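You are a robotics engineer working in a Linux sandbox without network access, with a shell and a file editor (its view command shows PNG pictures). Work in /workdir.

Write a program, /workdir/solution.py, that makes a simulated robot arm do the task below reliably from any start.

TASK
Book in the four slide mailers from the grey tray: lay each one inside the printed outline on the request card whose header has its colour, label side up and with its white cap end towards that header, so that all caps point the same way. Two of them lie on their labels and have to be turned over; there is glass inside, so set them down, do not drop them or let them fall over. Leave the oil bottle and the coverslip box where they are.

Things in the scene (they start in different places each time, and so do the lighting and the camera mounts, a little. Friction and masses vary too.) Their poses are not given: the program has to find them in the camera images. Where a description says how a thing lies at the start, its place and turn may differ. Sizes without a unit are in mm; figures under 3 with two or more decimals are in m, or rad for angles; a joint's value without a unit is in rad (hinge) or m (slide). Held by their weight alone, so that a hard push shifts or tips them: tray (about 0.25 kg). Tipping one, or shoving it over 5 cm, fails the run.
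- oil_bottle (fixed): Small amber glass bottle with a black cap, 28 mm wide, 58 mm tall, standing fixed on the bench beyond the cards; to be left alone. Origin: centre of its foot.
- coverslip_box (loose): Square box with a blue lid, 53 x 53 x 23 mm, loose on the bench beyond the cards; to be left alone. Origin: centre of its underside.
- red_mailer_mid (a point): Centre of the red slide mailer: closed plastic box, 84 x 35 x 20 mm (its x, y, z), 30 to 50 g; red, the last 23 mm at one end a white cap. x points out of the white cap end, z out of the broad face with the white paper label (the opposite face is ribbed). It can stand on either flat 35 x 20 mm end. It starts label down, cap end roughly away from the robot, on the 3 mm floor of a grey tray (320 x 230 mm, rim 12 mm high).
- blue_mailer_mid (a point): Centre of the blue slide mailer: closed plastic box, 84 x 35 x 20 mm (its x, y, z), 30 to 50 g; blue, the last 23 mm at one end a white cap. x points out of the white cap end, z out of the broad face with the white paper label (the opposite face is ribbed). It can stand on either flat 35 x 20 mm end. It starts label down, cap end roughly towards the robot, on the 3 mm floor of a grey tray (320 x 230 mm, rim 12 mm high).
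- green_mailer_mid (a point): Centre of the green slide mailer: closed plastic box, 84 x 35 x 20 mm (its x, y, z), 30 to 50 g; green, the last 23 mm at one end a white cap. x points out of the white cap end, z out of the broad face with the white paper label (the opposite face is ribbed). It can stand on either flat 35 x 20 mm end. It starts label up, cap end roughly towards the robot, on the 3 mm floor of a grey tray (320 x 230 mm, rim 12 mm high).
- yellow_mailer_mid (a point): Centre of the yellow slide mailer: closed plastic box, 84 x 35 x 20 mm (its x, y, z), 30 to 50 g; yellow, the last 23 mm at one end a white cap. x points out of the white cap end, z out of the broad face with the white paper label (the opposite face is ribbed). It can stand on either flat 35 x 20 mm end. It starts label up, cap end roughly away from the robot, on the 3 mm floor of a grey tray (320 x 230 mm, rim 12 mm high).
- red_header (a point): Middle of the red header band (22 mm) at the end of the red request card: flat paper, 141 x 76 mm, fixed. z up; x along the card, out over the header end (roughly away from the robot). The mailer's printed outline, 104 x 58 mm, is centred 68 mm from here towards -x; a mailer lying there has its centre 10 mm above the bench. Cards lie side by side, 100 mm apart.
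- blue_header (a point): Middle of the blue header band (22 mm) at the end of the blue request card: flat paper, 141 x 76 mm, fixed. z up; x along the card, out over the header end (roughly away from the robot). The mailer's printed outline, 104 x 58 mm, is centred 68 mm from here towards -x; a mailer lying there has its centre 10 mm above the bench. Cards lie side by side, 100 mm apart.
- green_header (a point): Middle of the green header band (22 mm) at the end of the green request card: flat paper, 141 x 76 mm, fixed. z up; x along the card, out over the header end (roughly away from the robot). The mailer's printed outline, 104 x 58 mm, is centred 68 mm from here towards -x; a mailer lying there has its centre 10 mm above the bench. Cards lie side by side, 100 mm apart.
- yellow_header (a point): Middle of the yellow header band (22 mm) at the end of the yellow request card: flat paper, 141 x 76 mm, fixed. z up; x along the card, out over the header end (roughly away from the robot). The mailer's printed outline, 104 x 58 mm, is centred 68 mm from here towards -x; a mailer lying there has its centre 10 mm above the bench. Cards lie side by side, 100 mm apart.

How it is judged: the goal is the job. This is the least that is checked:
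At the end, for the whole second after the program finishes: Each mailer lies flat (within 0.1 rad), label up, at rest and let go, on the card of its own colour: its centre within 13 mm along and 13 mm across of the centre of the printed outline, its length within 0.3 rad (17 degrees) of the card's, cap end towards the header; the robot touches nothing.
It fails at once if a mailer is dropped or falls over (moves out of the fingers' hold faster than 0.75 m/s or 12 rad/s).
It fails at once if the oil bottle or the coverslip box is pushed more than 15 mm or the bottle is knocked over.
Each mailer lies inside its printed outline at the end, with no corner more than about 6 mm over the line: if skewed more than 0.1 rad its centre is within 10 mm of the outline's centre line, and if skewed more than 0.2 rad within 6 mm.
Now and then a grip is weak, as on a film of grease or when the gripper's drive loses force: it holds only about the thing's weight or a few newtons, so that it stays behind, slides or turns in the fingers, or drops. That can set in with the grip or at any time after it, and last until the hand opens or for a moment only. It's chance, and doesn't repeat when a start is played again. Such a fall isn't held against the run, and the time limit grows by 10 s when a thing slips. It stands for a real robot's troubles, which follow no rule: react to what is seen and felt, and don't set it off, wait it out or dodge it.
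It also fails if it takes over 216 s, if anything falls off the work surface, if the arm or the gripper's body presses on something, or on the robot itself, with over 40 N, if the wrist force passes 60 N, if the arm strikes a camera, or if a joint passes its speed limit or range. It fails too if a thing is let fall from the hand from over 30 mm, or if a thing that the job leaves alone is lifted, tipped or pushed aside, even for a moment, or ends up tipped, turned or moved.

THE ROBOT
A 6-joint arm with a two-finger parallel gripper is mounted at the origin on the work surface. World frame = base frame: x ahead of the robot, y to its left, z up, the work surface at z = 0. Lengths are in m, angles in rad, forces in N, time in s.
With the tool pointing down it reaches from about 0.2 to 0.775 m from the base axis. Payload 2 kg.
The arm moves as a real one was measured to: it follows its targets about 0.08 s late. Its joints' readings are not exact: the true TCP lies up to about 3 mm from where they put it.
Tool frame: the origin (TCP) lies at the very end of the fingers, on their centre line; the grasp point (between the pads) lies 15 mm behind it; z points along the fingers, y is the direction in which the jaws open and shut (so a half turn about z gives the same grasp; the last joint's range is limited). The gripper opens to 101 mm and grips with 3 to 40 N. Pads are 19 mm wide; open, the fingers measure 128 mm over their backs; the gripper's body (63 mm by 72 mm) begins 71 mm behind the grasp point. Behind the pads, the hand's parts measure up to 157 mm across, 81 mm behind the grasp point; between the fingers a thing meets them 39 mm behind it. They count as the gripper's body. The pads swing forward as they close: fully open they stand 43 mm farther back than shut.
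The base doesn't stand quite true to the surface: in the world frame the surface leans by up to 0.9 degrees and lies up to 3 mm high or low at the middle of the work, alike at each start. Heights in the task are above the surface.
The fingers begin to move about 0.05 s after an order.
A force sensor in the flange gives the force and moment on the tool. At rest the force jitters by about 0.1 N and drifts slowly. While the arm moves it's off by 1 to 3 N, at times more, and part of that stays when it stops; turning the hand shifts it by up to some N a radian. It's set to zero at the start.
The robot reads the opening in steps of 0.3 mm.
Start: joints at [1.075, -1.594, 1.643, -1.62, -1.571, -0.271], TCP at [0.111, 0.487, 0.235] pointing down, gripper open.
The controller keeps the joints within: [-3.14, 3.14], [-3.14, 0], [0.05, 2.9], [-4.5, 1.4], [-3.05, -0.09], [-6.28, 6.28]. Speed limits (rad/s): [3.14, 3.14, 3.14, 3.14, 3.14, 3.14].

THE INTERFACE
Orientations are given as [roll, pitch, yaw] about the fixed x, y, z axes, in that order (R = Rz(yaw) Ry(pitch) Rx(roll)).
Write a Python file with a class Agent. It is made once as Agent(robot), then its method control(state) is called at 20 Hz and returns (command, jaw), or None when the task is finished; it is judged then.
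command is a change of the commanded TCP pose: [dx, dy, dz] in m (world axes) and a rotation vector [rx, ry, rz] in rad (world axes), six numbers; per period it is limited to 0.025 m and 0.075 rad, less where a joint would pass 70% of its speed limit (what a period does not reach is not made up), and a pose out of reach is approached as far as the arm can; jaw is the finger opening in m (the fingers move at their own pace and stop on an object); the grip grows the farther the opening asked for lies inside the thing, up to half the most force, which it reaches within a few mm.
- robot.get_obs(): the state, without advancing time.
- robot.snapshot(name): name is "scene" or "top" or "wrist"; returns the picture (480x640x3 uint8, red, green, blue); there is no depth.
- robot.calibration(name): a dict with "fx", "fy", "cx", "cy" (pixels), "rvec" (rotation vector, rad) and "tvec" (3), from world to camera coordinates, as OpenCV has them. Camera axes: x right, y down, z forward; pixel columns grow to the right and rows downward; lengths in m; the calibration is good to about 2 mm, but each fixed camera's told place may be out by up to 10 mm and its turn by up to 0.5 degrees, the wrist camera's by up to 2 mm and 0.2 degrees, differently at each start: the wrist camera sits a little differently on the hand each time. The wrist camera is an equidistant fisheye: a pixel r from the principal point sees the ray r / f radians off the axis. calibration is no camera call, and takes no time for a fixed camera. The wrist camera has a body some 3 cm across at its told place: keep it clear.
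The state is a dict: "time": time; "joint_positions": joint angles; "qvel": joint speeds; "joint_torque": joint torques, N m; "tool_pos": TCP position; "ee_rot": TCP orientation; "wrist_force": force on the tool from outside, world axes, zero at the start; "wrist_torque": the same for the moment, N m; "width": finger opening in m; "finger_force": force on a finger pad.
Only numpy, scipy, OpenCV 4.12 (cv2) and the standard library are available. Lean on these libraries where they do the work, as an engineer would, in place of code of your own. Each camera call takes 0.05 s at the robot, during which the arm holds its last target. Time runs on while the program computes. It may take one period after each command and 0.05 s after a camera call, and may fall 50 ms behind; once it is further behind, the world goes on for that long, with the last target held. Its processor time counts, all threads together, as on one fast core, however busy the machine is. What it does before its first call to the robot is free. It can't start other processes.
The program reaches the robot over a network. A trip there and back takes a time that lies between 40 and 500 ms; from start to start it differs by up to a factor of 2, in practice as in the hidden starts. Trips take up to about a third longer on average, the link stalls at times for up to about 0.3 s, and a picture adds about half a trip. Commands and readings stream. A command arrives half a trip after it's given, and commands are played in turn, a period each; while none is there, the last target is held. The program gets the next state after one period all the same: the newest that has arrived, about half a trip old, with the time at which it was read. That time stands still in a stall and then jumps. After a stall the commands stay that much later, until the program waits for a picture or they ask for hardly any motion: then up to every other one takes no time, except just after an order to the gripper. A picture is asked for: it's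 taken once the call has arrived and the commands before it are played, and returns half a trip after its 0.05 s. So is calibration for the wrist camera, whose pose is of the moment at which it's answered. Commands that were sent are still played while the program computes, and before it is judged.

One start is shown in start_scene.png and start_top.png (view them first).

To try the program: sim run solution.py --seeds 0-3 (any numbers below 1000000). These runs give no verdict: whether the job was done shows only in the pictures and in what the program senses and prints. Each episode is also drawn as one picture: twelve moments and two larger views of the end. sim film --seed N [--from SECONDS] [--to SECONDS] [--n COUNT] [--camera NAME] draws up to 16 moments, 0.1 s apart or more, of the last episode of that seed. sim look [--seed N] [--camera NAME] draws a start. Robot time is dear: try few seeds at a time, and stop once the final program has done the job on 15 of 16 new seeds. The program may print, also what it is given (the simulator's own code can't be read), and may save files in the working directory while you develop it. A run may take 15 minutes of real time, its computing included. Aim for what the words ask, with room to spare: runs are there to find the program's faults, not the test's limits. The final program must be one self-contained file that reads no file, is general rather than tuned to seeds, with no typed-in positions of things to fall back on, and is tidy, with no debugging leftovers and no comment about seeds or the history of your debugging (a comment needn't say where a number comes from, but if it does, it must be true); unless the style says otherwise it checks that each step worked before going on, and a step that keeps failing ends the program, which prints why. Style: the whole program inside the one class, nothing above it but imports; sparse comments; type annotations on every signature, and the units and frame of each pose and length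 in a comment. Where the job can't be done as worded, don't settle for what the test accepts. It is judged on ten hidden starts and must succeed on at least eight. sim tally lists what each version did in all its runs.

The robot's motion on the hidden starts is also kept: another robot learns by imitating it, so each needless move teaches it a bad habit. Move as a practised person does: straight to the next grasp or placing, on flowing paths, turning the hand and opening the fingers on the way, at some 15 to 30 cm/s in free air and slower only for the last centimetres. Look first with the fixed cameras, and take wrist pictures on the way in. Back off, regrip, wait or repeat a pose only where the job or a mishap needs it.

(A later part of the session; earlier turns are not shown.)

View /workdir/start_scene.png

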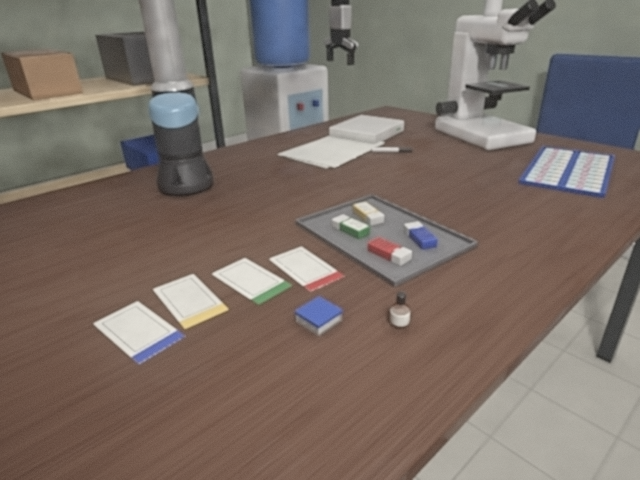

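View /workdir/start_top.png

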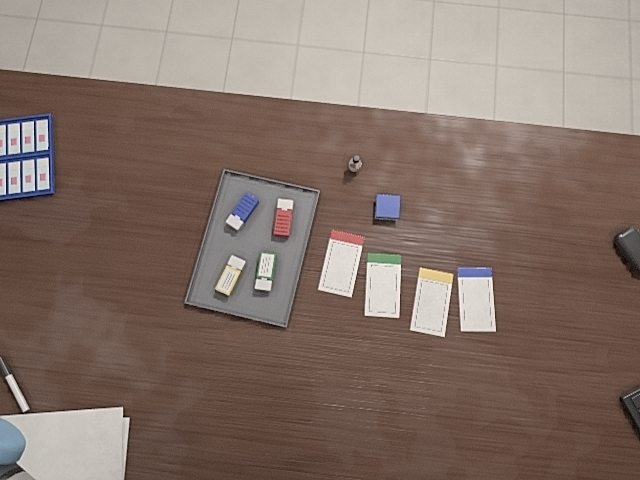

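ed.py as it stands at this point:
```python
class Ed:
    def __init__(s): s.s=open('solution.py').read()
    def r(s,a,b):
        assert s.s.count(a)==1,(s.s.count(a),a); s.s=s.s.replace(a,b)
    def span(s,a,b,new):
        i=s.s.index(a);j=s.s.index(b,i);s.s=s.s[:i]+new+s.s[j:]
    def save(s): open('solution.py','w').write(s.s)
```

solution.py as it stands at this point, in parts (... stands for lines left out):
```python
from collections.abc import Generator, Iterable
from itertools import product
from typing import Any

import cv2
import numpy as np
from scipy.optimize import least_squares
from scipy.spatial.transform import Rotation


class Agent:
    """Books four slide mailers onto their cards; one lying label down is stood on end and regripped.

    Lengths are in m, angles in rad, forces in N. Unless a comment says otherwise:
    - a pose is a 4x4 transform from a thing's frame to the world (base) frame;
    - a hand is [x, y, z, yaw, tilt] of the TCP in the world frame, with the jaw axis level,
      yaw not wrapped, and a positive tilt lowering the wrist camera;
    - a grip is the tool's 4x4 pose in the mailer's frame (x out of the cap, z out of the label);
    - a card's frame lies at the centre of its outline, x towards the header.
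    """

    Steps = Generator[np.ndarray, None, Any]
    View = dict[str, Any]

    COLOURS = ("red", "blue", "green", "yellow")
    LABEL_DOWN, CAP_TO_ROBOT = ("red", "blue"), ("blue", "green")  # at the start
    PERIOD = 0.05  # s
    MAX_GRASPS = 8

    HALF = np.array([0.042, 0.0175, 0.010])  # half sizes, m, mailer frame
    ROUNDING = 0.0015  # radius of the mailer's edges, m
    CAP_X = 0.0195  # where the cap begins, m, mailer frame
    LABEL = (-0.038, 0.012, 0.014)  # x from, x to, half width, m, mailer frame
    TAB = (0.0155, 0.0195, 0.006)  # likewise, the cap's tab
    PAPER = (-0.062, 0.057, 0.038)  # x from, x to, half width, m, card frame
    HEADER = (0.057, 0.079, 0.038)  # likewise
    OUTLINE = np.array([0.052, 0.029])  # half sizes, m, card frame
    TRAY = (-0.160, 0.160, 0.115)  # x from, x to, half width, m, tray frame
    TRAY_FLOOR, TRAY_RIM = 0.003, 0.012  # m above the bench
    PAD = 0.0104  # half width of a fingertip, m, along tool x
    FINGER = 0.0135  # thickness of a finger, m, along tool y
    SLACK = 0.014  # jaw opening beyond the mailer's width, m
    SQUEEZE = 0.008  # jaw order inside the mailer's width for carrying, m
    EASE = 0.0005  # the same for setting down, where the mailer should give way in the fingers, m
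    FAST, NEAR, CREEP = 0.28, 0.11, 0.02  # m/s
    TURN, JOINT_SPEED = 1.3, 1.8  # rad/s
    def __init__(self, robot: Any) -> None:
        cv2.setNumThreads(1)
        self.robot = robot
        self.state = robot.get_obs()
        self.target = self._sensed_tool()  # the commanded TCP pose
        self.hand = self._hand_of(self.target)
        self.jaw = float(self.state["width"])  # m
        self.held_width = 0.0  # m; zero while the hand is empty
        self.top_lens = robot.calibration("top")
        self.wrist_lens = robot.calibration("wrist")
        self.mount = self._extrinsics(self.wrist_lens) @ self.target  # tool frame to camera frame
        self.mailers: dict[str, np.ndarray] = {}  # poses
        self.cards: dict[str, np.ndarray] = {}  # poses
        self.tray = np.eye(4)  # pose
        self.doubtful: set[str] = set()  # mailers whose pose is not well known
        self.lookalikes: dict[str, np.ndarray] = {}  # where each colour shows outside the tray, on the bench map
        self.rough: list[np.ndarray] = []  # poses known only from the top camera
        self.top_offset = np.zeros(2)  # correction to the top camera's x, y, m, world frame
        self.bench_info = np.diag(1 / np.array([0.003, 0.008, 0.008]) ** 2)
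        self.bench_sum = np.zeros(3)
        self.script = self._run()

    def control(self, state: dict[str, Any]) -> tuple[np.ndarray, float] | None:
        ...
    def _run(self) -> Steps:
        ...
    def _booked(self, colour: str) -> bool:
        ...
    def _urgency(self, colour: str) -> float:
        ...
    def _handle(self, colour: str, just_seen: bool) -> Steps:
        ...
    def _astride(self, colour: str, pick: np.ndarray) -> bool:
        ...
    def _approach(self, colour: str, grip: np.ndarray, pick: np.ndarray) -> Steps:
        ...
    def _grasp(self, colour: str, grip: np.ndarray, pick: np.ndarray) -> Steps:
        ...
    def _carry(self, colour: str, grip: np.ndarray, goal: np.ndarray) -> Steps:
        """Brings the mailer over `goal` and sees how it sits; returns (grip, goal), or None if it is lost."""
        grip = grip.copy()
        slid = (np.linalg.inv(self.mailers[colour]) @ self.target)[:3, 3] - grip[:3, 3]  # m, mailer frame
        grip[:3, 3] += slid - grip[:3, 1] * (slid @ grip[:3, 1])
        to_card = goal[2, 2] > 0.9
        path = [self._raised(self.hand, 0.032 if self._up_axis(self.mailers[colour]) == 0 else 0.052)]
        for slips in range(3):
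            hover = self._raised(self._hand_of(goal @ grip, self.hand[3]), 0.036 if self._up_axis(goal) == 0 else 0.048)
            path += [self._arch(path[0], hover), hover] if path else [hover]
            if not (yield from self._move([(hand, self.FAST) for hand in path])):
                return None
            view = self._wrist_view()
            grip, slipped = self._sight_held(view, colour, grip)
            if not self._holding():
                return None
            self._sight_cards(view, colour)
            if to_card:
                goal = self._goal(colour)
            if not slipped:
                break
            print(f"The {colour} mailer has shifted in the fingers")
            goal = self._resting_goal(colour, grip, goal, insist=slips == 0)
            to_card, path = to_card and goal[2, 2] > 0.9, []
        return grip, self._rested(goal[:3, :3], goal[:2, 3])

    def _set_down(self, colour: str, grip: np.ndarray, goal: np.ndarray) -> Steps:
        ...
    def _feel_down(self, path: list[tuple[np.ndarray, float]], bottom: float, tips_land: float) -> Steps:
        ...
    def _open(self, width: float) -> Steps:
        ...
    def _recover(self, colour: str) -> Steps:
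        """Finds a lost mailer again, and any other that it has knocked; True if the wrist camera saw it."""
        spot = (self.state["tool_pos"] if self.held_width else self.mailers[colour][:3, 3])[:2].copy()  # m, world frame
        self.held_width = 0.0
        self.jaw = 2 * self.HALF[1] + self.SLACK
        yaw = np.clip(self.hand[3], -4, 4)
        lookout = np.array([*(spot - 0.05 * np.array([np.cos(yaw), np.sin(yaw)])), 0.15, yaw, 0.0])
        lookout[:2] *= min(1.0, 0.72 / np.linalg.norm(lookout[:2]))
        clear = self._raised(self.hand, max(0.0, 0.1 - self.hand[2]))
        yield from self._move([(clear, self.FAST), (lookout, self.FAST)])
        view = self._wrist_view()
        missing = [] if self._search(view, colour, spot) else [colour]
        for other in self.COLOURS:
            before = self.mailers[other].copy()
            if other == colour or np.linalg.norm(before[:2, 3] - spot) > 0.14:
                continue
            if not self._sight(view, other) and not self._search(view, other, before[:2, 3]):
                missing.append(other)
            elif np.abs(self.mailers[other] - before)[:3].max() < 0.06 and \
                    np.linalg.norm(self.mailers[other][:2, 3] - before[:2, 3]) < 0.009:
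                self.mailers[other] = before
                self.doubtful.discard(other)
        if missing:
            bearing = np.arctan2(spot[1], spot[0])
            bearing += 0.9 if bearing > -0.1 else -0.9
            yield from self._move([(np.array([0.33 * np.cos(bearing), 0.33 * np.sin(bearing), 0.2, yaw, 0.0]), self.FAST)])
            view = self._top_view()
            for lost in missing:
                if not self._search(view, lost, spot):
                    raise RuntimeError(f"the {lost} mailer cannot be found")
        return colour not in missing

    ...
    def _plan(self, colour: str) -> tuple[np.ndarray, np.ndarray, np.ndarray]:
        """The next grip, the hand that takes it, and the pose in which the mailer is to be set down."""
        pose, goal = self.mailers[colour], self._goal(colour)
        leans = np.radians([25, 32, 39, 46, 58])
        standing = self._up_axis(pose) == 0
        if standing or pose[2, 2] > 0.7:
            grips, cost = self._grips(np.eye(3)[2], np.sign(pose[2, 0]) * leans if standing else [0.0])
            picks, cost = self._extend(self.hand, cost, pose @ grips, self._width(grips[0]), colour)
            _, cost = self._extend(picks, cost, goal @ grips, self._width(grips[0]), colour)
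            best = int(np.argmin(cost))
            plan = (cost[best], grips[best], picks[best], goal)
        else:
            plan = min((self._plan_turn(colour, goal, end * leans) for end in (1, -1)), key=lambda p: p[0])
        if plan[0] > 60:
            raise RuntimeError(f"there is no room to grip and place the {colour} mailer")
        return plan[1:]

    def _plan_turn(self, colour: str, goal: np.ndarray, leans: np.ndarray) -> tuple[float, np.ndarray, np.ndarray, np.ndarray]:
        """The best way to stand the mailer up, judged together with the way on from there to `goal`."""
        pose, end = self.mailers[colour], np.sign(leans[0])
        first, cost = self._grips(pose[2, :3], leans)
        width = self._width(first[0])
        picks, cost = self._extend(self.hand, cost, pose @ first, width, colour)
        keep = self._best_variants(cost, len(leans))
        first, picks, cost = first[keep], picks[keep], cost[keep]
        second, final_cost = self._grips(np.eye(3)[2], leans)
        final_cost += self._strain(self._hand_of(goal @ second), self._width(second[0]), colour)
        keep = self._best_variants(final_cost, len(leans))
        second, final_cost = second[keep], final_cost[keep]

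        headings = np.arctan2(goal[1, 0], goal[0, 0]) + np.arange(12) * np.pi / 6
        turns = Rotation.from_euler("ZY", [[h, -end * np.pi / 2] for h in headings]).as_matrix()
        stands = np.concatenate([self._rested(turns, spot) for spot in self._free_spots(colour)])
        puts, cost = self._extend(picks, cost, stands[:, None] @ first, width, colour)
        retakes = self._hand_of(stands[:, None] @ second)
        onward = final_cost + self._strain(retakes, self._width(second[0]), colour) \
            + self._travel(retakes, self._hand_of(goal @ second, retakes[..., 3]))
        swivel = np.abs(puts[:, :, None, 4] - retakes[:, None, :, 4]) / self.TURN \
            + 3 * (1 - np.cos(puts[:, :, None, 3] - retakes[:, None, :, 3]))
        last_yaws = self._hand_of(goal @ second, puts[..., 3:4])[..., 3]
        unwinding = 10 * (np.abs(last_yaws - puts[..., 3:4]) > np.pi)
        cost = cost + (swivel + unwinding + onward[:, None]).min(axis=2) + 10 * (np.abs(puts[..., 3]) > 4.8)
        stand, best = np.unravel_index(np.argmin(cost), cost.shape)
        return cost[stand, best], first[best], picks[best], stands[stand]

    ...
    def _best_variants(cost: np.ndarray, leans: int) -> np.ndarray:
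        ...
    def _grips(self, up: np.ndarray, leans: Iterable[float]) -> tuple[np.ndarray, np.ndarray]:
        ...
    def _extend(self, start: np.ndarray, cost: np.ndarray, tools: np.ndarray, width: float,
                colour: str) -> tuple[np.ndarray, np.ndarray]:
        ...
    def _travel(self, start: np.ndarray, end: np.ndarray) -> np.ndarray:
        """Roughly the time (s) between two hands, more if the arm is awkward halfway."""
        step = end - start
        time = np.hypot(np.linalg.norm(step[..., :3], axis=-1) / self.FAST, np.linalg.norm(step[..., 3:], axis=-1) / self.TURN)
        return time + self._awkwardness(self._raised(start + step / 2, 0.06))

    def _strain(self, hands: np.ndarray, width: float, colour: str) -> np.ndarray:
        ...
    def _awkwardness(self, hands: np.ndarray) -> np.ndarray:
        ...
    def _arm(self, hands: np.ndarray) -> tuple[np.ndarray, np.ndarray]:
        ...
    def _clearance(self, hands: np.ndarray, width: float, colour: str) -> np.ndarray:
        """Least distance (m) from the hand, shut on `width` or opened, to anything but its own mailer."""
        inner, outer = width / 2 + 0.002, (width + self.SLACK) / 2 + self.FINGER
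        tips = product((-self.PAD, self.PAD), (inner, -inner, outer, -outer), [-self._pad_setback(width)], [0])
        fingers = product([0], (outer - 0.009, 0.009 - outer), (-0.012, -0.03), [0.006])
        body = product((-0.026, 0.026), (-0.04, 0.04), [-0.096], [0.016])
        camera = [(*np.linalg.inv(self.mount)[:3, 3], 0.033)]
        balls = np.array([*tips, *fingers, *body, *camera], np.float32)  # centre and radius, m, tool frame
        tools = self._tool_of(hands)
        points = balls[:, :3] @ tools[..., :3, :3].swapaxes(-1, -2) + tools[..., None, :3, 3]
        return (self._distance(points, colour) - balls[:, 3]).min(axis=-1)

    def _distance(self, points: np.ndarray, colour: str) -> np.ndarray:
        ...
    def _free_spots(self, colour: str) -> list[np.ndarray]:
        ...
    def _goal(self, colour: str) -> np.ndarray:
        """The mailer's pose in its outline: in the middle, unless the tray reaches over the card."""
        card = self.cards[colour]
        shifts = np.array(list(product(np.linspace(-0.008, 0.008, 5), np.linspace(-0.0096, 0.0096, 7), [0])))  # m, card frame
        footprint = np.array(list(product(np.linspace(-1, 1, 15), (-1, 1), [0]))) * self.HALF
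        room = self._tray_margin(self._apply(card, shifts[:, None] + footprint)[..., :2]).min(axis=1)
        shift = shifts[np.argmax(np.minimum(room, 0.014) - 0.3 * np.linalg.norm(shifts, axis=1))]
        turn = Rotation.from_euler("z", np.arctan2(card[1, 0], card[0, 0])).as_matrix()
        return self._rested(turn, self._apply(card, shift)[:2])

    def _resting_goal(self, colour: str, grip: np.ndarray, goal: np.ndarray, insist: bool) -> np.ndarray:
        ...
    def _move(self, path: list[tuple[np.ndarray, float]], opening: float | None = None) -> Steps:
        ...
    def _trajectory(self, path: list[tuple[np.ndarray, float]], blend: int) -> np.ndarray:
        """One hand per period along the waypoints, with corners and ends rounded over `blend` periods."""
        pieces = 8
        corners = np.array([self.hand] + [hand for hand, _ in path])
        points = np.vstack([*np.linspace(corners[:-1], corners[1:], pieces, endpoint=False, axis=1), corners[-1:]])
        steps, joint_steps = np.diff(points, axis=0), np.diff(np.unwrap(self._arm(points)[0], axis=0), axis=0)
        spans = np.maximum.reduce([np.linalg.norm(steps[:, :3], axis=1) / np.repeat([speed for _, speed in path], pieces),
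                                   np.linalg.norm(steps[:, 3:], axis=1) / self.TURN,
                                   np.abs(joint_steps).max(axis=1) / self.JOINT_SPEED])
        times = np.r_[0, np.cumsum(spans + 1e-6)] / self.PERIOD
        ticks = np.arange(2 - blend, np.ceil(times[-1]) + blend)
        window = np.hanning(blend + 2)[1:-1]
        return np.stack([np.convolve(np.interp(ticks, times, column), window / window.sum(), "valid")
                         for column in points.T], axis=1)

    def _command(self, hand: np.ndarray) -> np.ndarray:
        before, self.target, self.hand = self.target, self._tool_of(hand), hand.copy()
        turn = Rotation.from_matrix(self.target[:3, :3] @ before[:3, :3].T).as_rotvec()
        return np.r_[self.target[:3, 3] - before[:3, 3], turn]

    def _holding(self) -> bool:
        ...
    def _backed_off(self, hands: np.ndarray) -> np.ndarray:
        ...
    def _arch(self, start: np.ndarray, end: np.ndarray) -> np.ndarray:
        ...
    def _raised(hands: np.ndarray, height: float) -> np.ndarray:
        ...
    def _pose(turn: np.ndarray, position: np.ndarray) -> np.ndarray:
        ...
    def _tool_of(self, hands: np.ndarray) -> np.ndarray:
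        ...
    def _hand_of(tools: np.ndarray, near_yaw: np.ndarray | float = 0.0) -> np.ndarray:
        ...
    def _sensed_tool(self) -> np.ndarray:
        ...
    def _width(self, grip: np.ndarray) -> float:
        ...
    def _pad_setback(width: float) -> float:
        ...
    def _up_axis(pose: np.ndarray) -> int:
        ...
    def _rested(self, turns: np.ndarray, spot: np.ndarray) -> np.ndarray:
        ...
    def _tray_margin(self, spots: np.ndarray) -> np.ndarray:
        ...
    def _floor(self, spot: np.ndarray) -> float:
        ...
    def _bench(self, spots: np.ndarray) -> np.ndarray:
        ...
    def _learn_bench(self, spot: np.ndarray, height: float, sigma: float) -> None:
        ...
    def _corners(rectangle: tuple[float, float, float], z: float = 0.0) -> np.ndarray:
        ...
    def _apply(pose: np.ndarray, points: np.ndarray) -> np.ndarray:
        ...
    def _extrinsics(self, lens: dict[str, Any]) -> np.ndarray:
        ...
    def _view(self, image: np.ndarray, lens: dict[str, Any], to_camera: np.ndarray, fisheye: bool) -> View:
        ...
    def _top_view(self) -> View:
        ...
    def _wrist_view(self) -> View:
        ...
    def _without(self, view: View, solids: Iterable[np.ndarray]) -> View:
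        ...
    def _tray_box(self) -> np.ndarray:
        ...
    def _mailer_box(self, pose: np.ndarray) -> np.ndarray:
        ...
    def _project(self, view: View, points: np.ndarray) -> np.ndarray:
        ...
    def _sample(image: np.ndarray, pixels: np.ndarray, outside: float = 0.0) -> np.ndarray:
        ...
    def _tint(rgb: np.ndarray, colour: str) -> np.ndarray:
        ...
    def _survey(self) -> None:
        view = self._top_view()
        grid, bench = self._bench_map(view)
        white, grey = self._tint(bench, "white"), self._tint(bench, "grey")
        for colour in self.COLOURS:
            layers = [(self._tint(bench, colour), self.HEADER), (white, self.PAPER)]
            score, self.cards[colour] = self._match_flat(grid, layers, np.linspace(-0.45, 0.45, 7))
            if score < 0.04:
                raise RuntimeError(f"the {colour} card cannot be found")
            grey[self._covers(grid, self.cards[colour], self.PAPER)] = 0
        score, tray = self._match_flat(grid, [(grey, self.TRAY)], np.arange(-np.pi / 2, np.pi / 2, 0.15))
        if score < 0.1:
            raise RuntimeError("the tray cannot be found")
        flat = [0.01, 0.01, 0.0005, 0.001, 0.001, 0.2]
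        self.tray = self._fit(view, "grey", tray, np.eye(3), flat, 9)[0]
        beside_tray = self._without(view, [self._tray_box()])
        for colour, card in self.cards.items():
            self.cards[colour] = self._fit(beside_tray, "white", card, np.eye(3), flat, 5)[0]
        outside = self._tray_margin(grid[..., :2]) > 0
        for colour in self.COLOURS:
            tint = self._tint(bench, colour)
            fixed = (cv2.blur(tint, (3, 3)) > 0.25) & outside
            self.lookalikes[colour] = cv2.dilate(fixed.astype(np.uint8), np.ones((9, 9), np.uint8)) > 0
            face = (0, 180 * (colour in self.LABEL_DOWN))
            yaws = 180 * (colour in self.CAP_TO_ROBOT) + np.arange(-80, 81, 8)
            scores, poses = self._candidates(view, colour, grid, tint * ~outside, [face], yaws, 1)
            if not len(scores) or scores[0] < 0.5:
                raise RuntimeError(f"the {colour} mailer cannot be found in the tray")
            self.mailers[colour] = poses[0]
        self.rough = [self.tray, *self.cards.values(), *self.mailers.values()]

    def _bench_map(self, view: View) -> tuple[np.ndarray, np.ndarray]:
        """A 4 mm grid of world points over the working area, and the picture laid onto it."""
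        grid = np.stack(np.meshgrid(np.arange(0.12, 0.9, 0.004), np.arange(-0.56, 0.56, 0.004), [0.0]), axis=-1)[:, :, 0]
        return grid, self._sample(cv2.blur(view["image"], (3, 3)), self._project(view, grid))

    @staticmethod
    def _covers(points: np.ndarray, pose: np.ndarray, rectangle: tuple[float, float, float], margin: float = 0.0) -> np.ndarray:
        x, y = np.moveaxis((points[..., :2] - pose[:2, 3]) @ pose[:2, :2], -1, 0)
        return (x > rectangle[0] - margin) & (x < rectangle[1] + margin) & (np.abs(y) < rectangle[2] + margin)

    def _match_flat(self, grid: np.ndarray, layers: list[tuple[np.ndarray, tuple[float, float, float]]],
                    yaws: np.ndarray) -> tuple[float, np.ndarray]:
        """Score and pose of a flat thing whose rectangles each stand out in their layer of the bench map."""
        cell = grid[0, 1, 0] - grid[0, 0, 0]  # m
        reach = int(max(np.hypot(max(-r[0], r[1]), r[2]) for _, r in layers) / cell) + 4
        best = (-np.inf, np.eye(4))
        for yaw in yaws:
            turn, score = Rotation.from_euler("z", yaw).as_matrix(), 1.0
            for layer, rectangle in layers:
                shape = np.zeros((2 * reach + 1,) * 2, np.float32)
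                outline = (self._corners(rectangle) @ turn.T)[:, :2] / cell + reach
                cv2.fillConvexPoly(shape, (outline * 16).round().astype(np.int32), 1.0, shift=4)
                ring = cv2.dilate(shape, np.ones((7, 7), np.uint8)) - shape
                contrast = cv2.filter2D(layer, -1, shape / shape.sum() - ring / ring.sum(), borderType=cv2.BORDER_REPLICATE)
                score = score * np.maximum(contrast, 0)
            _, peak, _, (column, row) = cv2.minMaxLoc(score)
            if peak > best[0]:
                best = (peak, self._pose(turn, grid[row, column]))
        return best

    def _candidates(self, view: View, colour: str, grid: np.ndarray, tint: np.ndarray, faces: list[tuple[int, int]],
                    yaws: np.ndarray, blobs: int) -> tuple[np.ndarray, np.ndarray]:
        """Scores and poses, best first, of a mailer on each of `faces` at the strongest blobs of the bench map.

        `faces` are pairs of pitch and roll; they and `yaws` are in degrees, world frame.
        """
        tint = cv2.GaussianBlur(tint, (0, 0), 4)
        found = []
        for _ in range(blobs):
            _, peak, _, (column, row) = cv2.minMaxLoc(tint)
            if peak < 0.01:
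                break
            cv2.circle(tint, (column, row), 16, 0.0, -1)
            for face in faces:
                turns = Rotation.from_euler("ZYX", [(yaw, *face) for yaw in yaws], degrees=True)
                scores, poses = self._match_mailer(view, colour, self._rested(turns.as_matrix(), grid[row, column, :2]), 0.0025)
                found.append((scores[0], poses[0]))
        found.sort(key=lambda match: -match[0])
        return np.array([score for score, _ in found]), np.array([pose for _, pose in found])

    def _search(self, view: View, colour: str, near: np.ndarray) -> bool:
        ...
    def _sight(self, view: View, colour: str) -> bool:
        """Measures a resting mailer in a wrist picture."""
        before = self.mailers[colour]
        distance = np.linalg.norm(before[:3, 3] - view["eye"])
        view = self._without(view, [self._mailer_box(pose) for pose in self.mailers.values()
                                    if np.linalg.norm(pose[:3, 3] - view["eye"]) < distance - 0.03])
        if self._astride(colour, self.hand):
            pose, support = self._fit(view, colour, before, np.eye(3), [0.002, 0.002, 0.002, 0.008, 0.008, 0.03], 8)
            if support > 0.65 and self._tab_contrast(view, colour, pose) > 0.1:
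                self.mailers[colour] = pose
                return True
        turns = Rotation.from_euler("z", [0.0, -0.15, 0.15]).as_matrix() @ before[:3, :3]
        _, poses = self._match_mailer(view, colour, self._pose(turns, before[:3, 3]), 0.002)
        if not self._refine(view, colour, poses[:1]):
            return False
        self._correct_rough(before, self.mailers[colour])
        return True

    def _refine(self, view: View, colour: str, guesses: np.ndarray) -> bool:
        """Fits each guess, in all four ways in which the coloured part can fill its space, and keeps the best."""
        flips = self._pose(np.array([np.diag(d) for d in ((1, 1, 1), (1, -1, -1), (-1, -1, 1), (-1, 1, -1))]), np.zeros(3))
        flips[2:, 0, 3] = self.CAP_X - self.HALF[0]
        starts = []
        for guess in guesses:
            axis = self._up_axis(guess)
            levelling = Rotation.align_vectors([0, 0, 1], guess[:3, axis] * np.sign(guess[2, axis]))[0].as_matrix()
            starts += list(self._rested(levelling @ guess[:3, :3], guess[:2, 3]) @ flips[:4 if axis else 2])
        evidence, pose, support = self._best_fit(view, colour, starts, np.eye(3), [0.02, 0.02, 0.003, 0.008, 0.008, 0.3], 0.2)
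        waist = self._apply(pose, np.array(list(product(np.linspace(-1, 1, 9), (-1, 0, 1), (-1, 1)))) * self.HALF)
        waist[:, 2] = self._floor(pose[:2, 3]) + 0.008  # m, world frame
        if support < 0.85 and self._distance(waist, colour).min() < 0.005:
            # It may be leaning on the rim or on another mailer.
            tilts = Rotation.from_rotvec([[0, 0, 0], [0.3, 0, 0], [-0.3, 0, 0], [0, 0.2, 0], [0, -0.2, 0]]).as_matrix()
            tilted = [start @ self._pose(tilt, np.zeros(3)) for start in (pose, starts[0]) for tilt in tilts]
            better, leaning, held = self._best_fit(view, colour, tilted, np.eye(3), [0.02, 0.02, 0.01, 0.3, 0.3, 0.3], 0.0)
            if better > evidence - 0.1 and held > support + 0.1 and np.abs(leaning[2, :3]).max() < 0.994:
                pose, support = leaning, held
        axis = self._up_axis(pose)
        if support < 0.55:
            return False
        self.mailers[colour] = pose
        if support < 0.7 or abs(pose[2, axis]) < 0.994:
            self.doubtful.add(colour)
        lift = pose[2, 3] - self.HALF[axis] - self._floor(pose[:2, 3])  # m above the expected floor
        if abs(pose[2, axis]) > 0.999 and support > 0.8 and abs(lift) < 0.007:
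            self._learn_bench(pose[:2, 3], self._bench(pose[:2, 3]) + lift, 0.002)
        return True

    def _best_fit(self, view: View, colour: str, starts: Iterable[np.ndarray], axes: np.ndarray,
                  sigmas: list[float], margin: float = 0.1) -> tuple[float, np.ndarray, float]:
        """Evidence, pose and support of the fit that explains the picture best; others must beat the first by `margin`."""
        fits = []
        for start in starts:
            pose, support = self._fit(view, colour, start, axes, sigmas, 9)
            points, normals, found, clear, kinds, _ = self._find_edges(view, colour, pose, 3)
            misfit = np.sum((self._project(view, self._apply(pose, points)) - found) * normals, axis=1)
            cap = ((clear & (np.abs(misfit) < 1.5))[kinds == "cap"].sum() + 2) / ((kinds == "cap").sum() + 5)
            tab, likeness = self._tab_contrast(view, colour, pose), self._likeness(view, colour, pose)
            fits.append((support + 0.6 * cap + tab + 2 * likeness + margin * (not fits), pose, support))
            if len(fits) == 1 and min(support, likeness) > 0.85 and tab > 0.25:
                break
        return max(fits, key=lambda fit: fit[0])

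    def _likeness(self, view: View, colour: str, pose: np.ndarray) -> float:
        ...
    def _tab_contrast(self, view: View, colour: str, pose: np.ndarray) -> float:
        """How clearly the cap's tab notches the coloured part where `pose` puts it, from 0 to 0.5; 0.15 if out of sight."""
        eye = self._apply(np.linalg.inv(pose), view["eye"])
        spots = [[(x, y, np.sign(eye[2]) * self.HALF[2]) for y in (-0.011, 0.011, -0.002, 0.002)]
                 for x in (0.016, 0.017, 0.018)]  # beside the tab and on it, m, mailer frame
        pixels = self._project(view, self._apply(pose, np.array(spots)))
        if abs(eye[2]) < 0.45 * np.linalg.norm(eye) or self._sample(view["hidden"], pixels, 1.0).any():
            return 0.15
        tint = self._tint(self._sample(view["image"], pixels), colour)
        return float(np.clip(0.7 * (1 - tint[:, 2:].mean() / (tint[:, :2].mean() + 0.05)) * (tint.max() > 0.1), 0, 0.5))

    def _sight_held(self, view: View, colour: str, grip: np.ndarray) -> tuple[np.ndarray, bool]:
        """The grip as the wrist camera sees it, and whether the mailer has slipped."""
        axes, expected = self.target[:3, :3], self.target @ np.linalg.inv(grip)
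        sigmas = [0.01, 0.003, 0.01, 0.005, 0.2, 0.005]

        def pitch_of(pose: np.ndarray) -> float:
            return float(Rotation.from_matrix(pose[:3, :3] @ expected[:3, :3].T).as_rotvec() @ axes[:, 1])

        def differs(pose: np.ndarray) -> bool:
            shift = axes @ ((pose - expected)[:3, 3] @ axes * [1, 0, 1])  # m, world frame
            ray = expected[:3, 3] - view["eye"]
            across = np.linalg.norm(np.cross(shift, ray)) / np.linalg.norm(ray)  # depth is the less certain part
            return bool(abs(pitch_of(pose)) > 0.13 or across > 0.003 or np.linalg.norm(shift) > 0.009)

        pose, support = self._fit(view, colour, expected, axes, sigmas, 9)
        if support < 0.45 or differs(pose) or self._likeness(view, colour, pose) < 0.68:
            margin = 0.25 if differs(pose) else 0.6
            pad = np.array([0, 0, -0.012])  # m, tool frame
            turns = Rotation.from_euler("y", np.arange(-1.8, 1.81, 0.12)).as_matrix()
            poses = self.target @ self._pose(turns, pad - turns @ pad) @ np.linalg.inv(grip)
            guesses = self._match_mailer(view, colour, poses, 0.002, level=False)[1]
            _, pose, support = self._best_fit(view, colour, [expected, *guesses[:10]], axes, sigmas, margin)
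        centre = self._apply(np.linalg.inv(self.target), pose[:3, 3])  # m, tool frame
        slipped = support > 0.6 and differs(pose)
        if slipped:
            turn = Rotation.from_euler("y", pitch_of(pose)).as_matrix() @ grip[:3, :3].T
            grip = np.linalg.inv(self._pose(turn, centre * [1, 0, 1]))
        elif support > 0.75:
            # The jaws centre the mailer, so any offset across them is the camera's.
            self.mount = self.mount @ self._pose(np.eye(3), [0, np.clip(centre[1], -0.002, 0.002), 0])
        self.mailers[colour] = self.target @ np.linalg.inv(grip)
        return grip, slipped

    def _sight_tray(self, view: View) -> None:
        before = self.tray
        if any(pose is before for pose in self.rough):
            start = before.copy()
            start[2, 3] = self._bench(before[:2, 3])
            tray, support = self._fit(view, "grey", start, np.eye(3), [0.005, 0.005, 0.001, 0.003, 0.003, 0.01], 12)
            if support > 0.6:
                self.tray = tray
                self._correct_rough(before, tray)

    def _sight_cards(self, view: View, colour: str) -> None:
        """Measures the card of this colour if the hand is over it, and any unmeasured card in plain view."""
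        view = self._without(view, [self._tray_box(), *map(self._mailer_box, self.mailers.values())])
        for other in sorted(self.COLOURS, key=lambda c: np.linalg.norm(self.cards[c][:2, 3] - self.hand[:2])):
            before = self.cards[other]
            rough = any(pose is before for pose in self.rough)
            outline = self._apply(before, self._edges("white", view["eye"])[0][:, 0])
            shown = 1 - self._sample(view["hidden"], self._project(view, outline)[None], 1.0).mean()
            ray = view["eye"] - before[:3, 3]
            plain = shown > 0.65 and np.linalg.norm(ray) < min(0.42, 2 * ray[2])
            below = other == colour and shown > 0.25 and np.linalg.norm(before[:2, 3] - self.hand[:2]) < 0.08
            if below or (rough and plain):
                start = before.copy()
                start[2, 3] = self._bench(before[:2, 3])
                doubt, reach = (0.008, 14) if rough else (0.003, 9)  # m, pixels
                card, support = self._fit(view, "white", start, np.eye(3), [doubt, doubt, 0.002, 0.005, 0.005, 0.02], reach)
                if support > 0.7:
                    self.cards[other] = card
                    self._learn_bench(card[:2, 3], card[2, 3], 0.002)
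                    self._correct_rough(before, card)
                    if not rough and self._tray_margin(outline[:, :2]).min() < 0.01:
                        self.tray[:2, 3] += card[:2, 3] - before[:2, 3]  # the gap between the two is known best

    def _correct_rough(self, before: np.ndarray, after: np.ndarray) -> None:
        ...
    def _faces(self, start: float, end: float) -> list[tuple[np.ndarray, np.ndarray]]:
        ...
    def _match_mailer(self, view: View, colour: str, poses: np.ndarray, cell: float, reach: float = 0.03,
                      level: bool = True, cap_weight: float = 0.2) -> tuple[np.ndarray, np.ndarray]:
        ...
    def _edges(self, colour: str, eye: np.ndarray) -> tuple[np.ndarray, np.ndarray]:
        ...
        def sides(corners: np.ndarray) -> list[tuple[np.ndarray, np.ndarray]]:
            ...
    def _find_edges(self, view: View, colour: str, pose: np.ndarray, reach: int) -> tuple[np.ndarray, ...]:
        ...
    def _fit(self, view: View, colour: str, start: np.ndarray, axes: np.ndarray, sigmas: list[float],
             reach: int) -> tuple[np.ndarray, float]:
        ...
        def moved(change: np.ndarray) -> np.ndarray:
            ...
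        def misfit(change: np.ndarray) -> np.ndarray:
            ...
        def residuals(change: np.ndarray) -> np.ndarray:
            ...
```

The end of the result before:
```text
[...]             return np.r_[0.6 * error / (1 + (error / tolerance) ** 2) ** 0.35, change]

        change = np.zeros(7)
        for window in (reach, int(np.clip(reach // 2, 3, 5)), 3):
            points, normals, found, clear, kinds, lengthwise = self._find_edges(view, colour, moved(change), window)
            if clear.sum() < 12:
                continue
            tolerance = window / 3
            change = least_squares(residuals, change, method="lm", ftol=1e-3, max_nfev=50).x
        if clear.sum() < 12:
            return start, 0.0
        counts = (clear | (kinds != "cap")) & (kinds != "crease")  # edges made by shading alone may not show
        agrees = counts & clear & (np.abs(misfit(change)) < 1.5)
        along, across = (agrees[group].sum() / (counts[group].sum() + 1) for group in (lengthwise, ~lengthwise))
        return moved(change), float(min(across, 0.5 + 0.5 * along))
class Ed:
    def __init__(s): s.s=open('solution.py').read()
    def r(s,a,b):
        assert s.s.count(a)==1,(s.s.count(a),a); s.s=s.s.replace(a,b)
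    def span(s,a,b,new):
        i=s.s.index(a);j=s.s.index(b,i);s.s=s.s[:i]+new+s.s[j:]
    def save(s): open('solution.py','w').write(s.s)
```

```bash
cd /workdir && cp solution.py sol_before_tidy.py && cat > e_tidy.py <<'EOF'
from ed import Ed
e=Ed()
r=e.r
r("from itertools import product\n","from itertools import product\nfrom operator import itemgetter\n")
r("""    Steps = Generator[np.ndarray, None, Any]
    View = dict[str, Any]
""","""    Steps = Generator[np.ndarray, None, Any]  # yields one command per period
    View = dict[str, Any]  # a picture with its lens, world-to-camera transform, eye (m, world frame) and mask
""")
r("""    - a card's frame lies at the centre of its outline, x towards the header.
""","""    - a card's frame lies at the centre of its outline, x towards the header;
    - a spot is x, y on the bench in the world frame, and heights and clearances are taken in that frame too.
""")
r("""        self.bench_info = np.diag(""","""        # Normal equations of the bench plane: its height (m, world frame) at x = 0.5, y = 0 and its two slopes.
        self.bench_info = np.diag(""")
r("""        self.held_width = 0.0  # m; zero while""","""        self.held_width = 0.0  # m; zero while""")
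r("""            hover = self._raised(self._hand_of(goal @ grip, self.hand[3]), 0.036 if self._up_axis(goal) == 0 else 0.048)
""","""            height = 0.036 if self._up_axis(goal) == 0 else 0.048  # m above the goal
            hover = self._raised(self._hand_of(goal @ grip, self.hand[3]), height)
""")
r("""        spot = (self.state["tool_pos"] if self.held_width else self.mailers[colour][:3, 3])[:2].copy()  # m, world frame
""","""        spot = (self.state["tool_pos"] if self.held_width else self.mailers[colour][:3, 3])[:2].copy()
""")
r("""0.15, yaw, 0.0])
        lookout[:2] *= min(1.0, 0.72 / np.linalg.norm(lookout[:2]))""","""0.15, yaw, 0.0])  # a hand
        lookout[:2] *= min(1.0, 0.72 / np.linalg.norm(lookout[:2]))""")
r("""            yield from self._move([(np.array([0.33 * np.cos(bearing), 0.33 * np.sin(bearing), 0.2, yaw, 0.0]), self.FAST)])
""","""            aside = np.array([0.33 * np.cos(bearing), 0.33 * np.sin(bearing), 0.2, yaw, 0.0])  # a hand
            yield from self._move([(aside, self.FAST)])
""")
r("key=lambda p: p[0])","key=itemgetter(0))")
r("found.sort(key=lambda match: -match[0])","found.sort(key=itemgetter(0), reverse=True)")
r("max(fits, key=lambda fit: fit[0])","max(fits, key=itemgetter(0))")
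r("""        for other in sorted(self.COLOURS, key=lambda c: np.linalg.norm(self.cards[c][:2, 3] - self.hand[:2])):
""","""        distances = {c: np.linalg.norm(card[:2, 3] - self.hand[:2]) for c, card in self.cards.items()}  # m
        for other in sorted(distances, key=distances.get):
""")
r("""    def _plan_turn(self, colour: str, goal: np.ndarray, leans: np.ndarray) -> tuple[float, np.ndarray, np.ndarray, np.ndarray]:
""","""    def _plan_turn(self, colour: str, goal: np.ndarray,
                   leans: np.ndarray) -> tuple[float, np.ndarray, np.ndarray, np.ndarray]:
""")
r("""        time = np.hypot(np.linalg.norm(step[..., :3], axis=-1) / self.FAST, np.linalg.norm(step[..., 3:], axis=-1) / self.TURN)
""","""        time = np.hypot(np.linalg.norm(step[..., :3], axis=-1) / self.FAST,
                        np.linalg.norm(step[..., 3:], axis=-1) / self.TURN)
""")
r("""        shifts = np.array(list(product(np.linspace(-0.008, 0.008, 5), np.linspace(-0.0096, 0.0096, 7), [0])))  # m, card frame
""","""        along, across = np.linspace(-0.008, 0.008, 5), np.linspace(-0.0096, 0.0096, 7)  # m, card frame
        shifts = np.array(list(product(along, across, [0])))
""")
r("""        spans = np.maximum.reduce([np.linalg.norm(steps[:, :3], axis=1) / np.repeat([speed for _, speed in path], pieces),
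""","""        speeds = np.repeat([speed for _, speed in path], pieces)
        spans = np.maximum.reduce([np.linalg.norm(steps[:, :3], axis=1) / speeds,
""")
r("""        grid = np.stack(np.meshgrid(np.arange(0.12, 0.9, 0.004), np.arange(-0.56, 0.56, 0.004), [0.0]), axis=-1)[:, :, 0]
""","""        xs, ys = np.arange(0.12, 0.9, 0.004), np.arange(-0.56, 0.56, 0.004)  # m, world frame
        grid = np.stack(np.meshgrid(xs, ys, [0.0]), axis=-1)[:, :, 0]
""")
r("""    def _covers(points: np.ndarray, pose: np.ndarray, rectangle: tuple[float, float, float], margin: float = 0.0) -> np.ndarray:
""","""    def _covers(points: np.ndarray, pose: np.ndarray, rectangle: tuple[float, float, float],
                margin: float = 0.0) -> np.ndarray:
        \"\"\"Which world points (m) lie within `margin` m of a rectangle given in the frame of `pose`.\"\"\"
""")
r("""                contrast = cv2.filter2D(layer, -1, shape / shape.sum() - ring / ring.sum(), borderType=cv2.BORDER_REPLICATE)
""","""                kernel = shape / shape.sum() - ring / ring.sum()
                contrast = cv2.filter2D(layer, -1, kernel, borderType=cv2.BORDER_REPLICATE)
""")
r("""                scores, poses = self._match_mailer(view, colour, self._rested(turns.as_matrix(), grid[row, column, :2]), 0.0025)
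""","""                resting = self._rested(turns.as_matrix(), grid[row, column, :2])
                scores, poses = self._match_mailer(view, colour, resting, 0.0025)
""")
r("""        flips = self._pose(np.array([np.diag(d) for d in ((1, 1, 1), (1, -1, -1), (-1, -1, 1), (-1, 1, -1))]), np.zeros(3))
""","""        signs = ((1, 1, 1), (1, -1, -1), (-1, -1, 1), (-1, 1, -1))
        flips = self._pose(np.array([np.diag(sign) for sign in signs]), np.zeros(3))  # m, mailer frame
""")
r("""        evidence, pose, support = self._best_fit(view, colour, starts, np.eye(3), [0.02, 0.02, 0.003, 0.008, 0.008, 0.3], 0.2)
""","""        lying, askew = [0.02, 0.02, 0.003, 0.008, 0.008, 0.3], [0.02, 0.02, 0.01, 0.3, 0.3, 0.3]  # m, rad, world axes
        evidence, pose, support = self._best_fit(view, colour, starts, np.eye(3), lying, 0.2)
""")
r("np.eye(3), [0.02, 0.02, 0.01, 0.3, 0.3, 0.3], 0.0)","np.eye(3), askew, 0.0)")
r('''"""Evidence, pose and support of the fit that explains the picture best; others must beat the first by `margin`."""''',
  '''"""Evidence, pose and support of the best fit; the others must beat the first start by `margin`."""''')
r('''"""How clearly the cap's tab notches the coloured part where `pose` puts it, from 0 to 0.5; 0.15 if out of sight."""''',
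  '''"""How clearly the cap's tab notches the coloured part of `pose`, from 0 to 0.5; 0.15 if out of sight."""''')
r("""                card, support = self._fit(view, "white", start, np.eye(3), [doubt, doubt, 0.002, 0.005, 0.005, 0.02], reach)
""","""                sigmas = [doubt, doubt, 0.002, 0.005, 0.005, 0.02]  # m, rad, world axes
                card, support = self._fit(view, "white", start, np.eye(3), sigmas, reach)
""")
r("""        flat = [0.01, 0.01, 0.0005, 0.001, 0.001, 0.2]
""","""        flat = [0.01, 0.01, 0.0005, 0.001, 0.001, 0.2]  # m, rad, world axes
""")
r("""        sigmas = [0.01, 0.003, 0.01, 0.005, 0.2, 0.005]
""","""        sigmas = [0.01, 0.003, 0.01, 0.005, 0.2, 0.005]  # m, rad, tool axes
""")
r("""            pose, support = self._fit(view, colour, before, np.eye(3), [0.002, 0.002, 0.002, 0.008, 0.008, 0.03], 8)
""","""            sigmas = [0.002, 0.002, 0.002, 0.008, 0.008, 0.03]  # m, rad, world axes
            pose, support = self._fit(view, colour, before, np.eye(3), sigmas, 8)
""")
r("""            tray, support = self._fit(view, "grey", start, np.eye(3), [0.005, 0.005, 0.001, 0.003, 0.003, 0.01], 12)
""","""            sigmas = [0.005, 0.005, 0.001, 0.003, 0.003, 0.01]  # m, rad, world axes
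            tray, support = self._fit(view, "grey", start, np.eye(3), sigmas, 12)
""")
r("""        inner, outer = width / 2 + 0.002, (width + self.SLACK) / 2 + self.FINGER
""","""        inner, outer = width / 2 + 0.002, (width + self.SLACK) / 2 + self.FINGER  # m, along tool y
""")
r("""        return np.r_[self.target[:3, 3] - before[:3, 3], turn]
""","""        return np.r_[self.target[:3, 3] - before[:3, 3], turn]  # m, rad, world axes
""")
e.save()
EOF
python e_tidy.py; awk 'length>120{print NR": "$0}' solution.py; grep -n lambda solution.py; python -m pyflakes solution.py 2>&1 | head
```

```text
1027:                 shown = [side for normal, c in self._faces(start, end) if normal @ (eye - c[0]) > 0 for side in sides(c)]
1051:         """The model's edge points in view: point, image normal, pixel found, whether clear, kind, whether lengthwise."""
```

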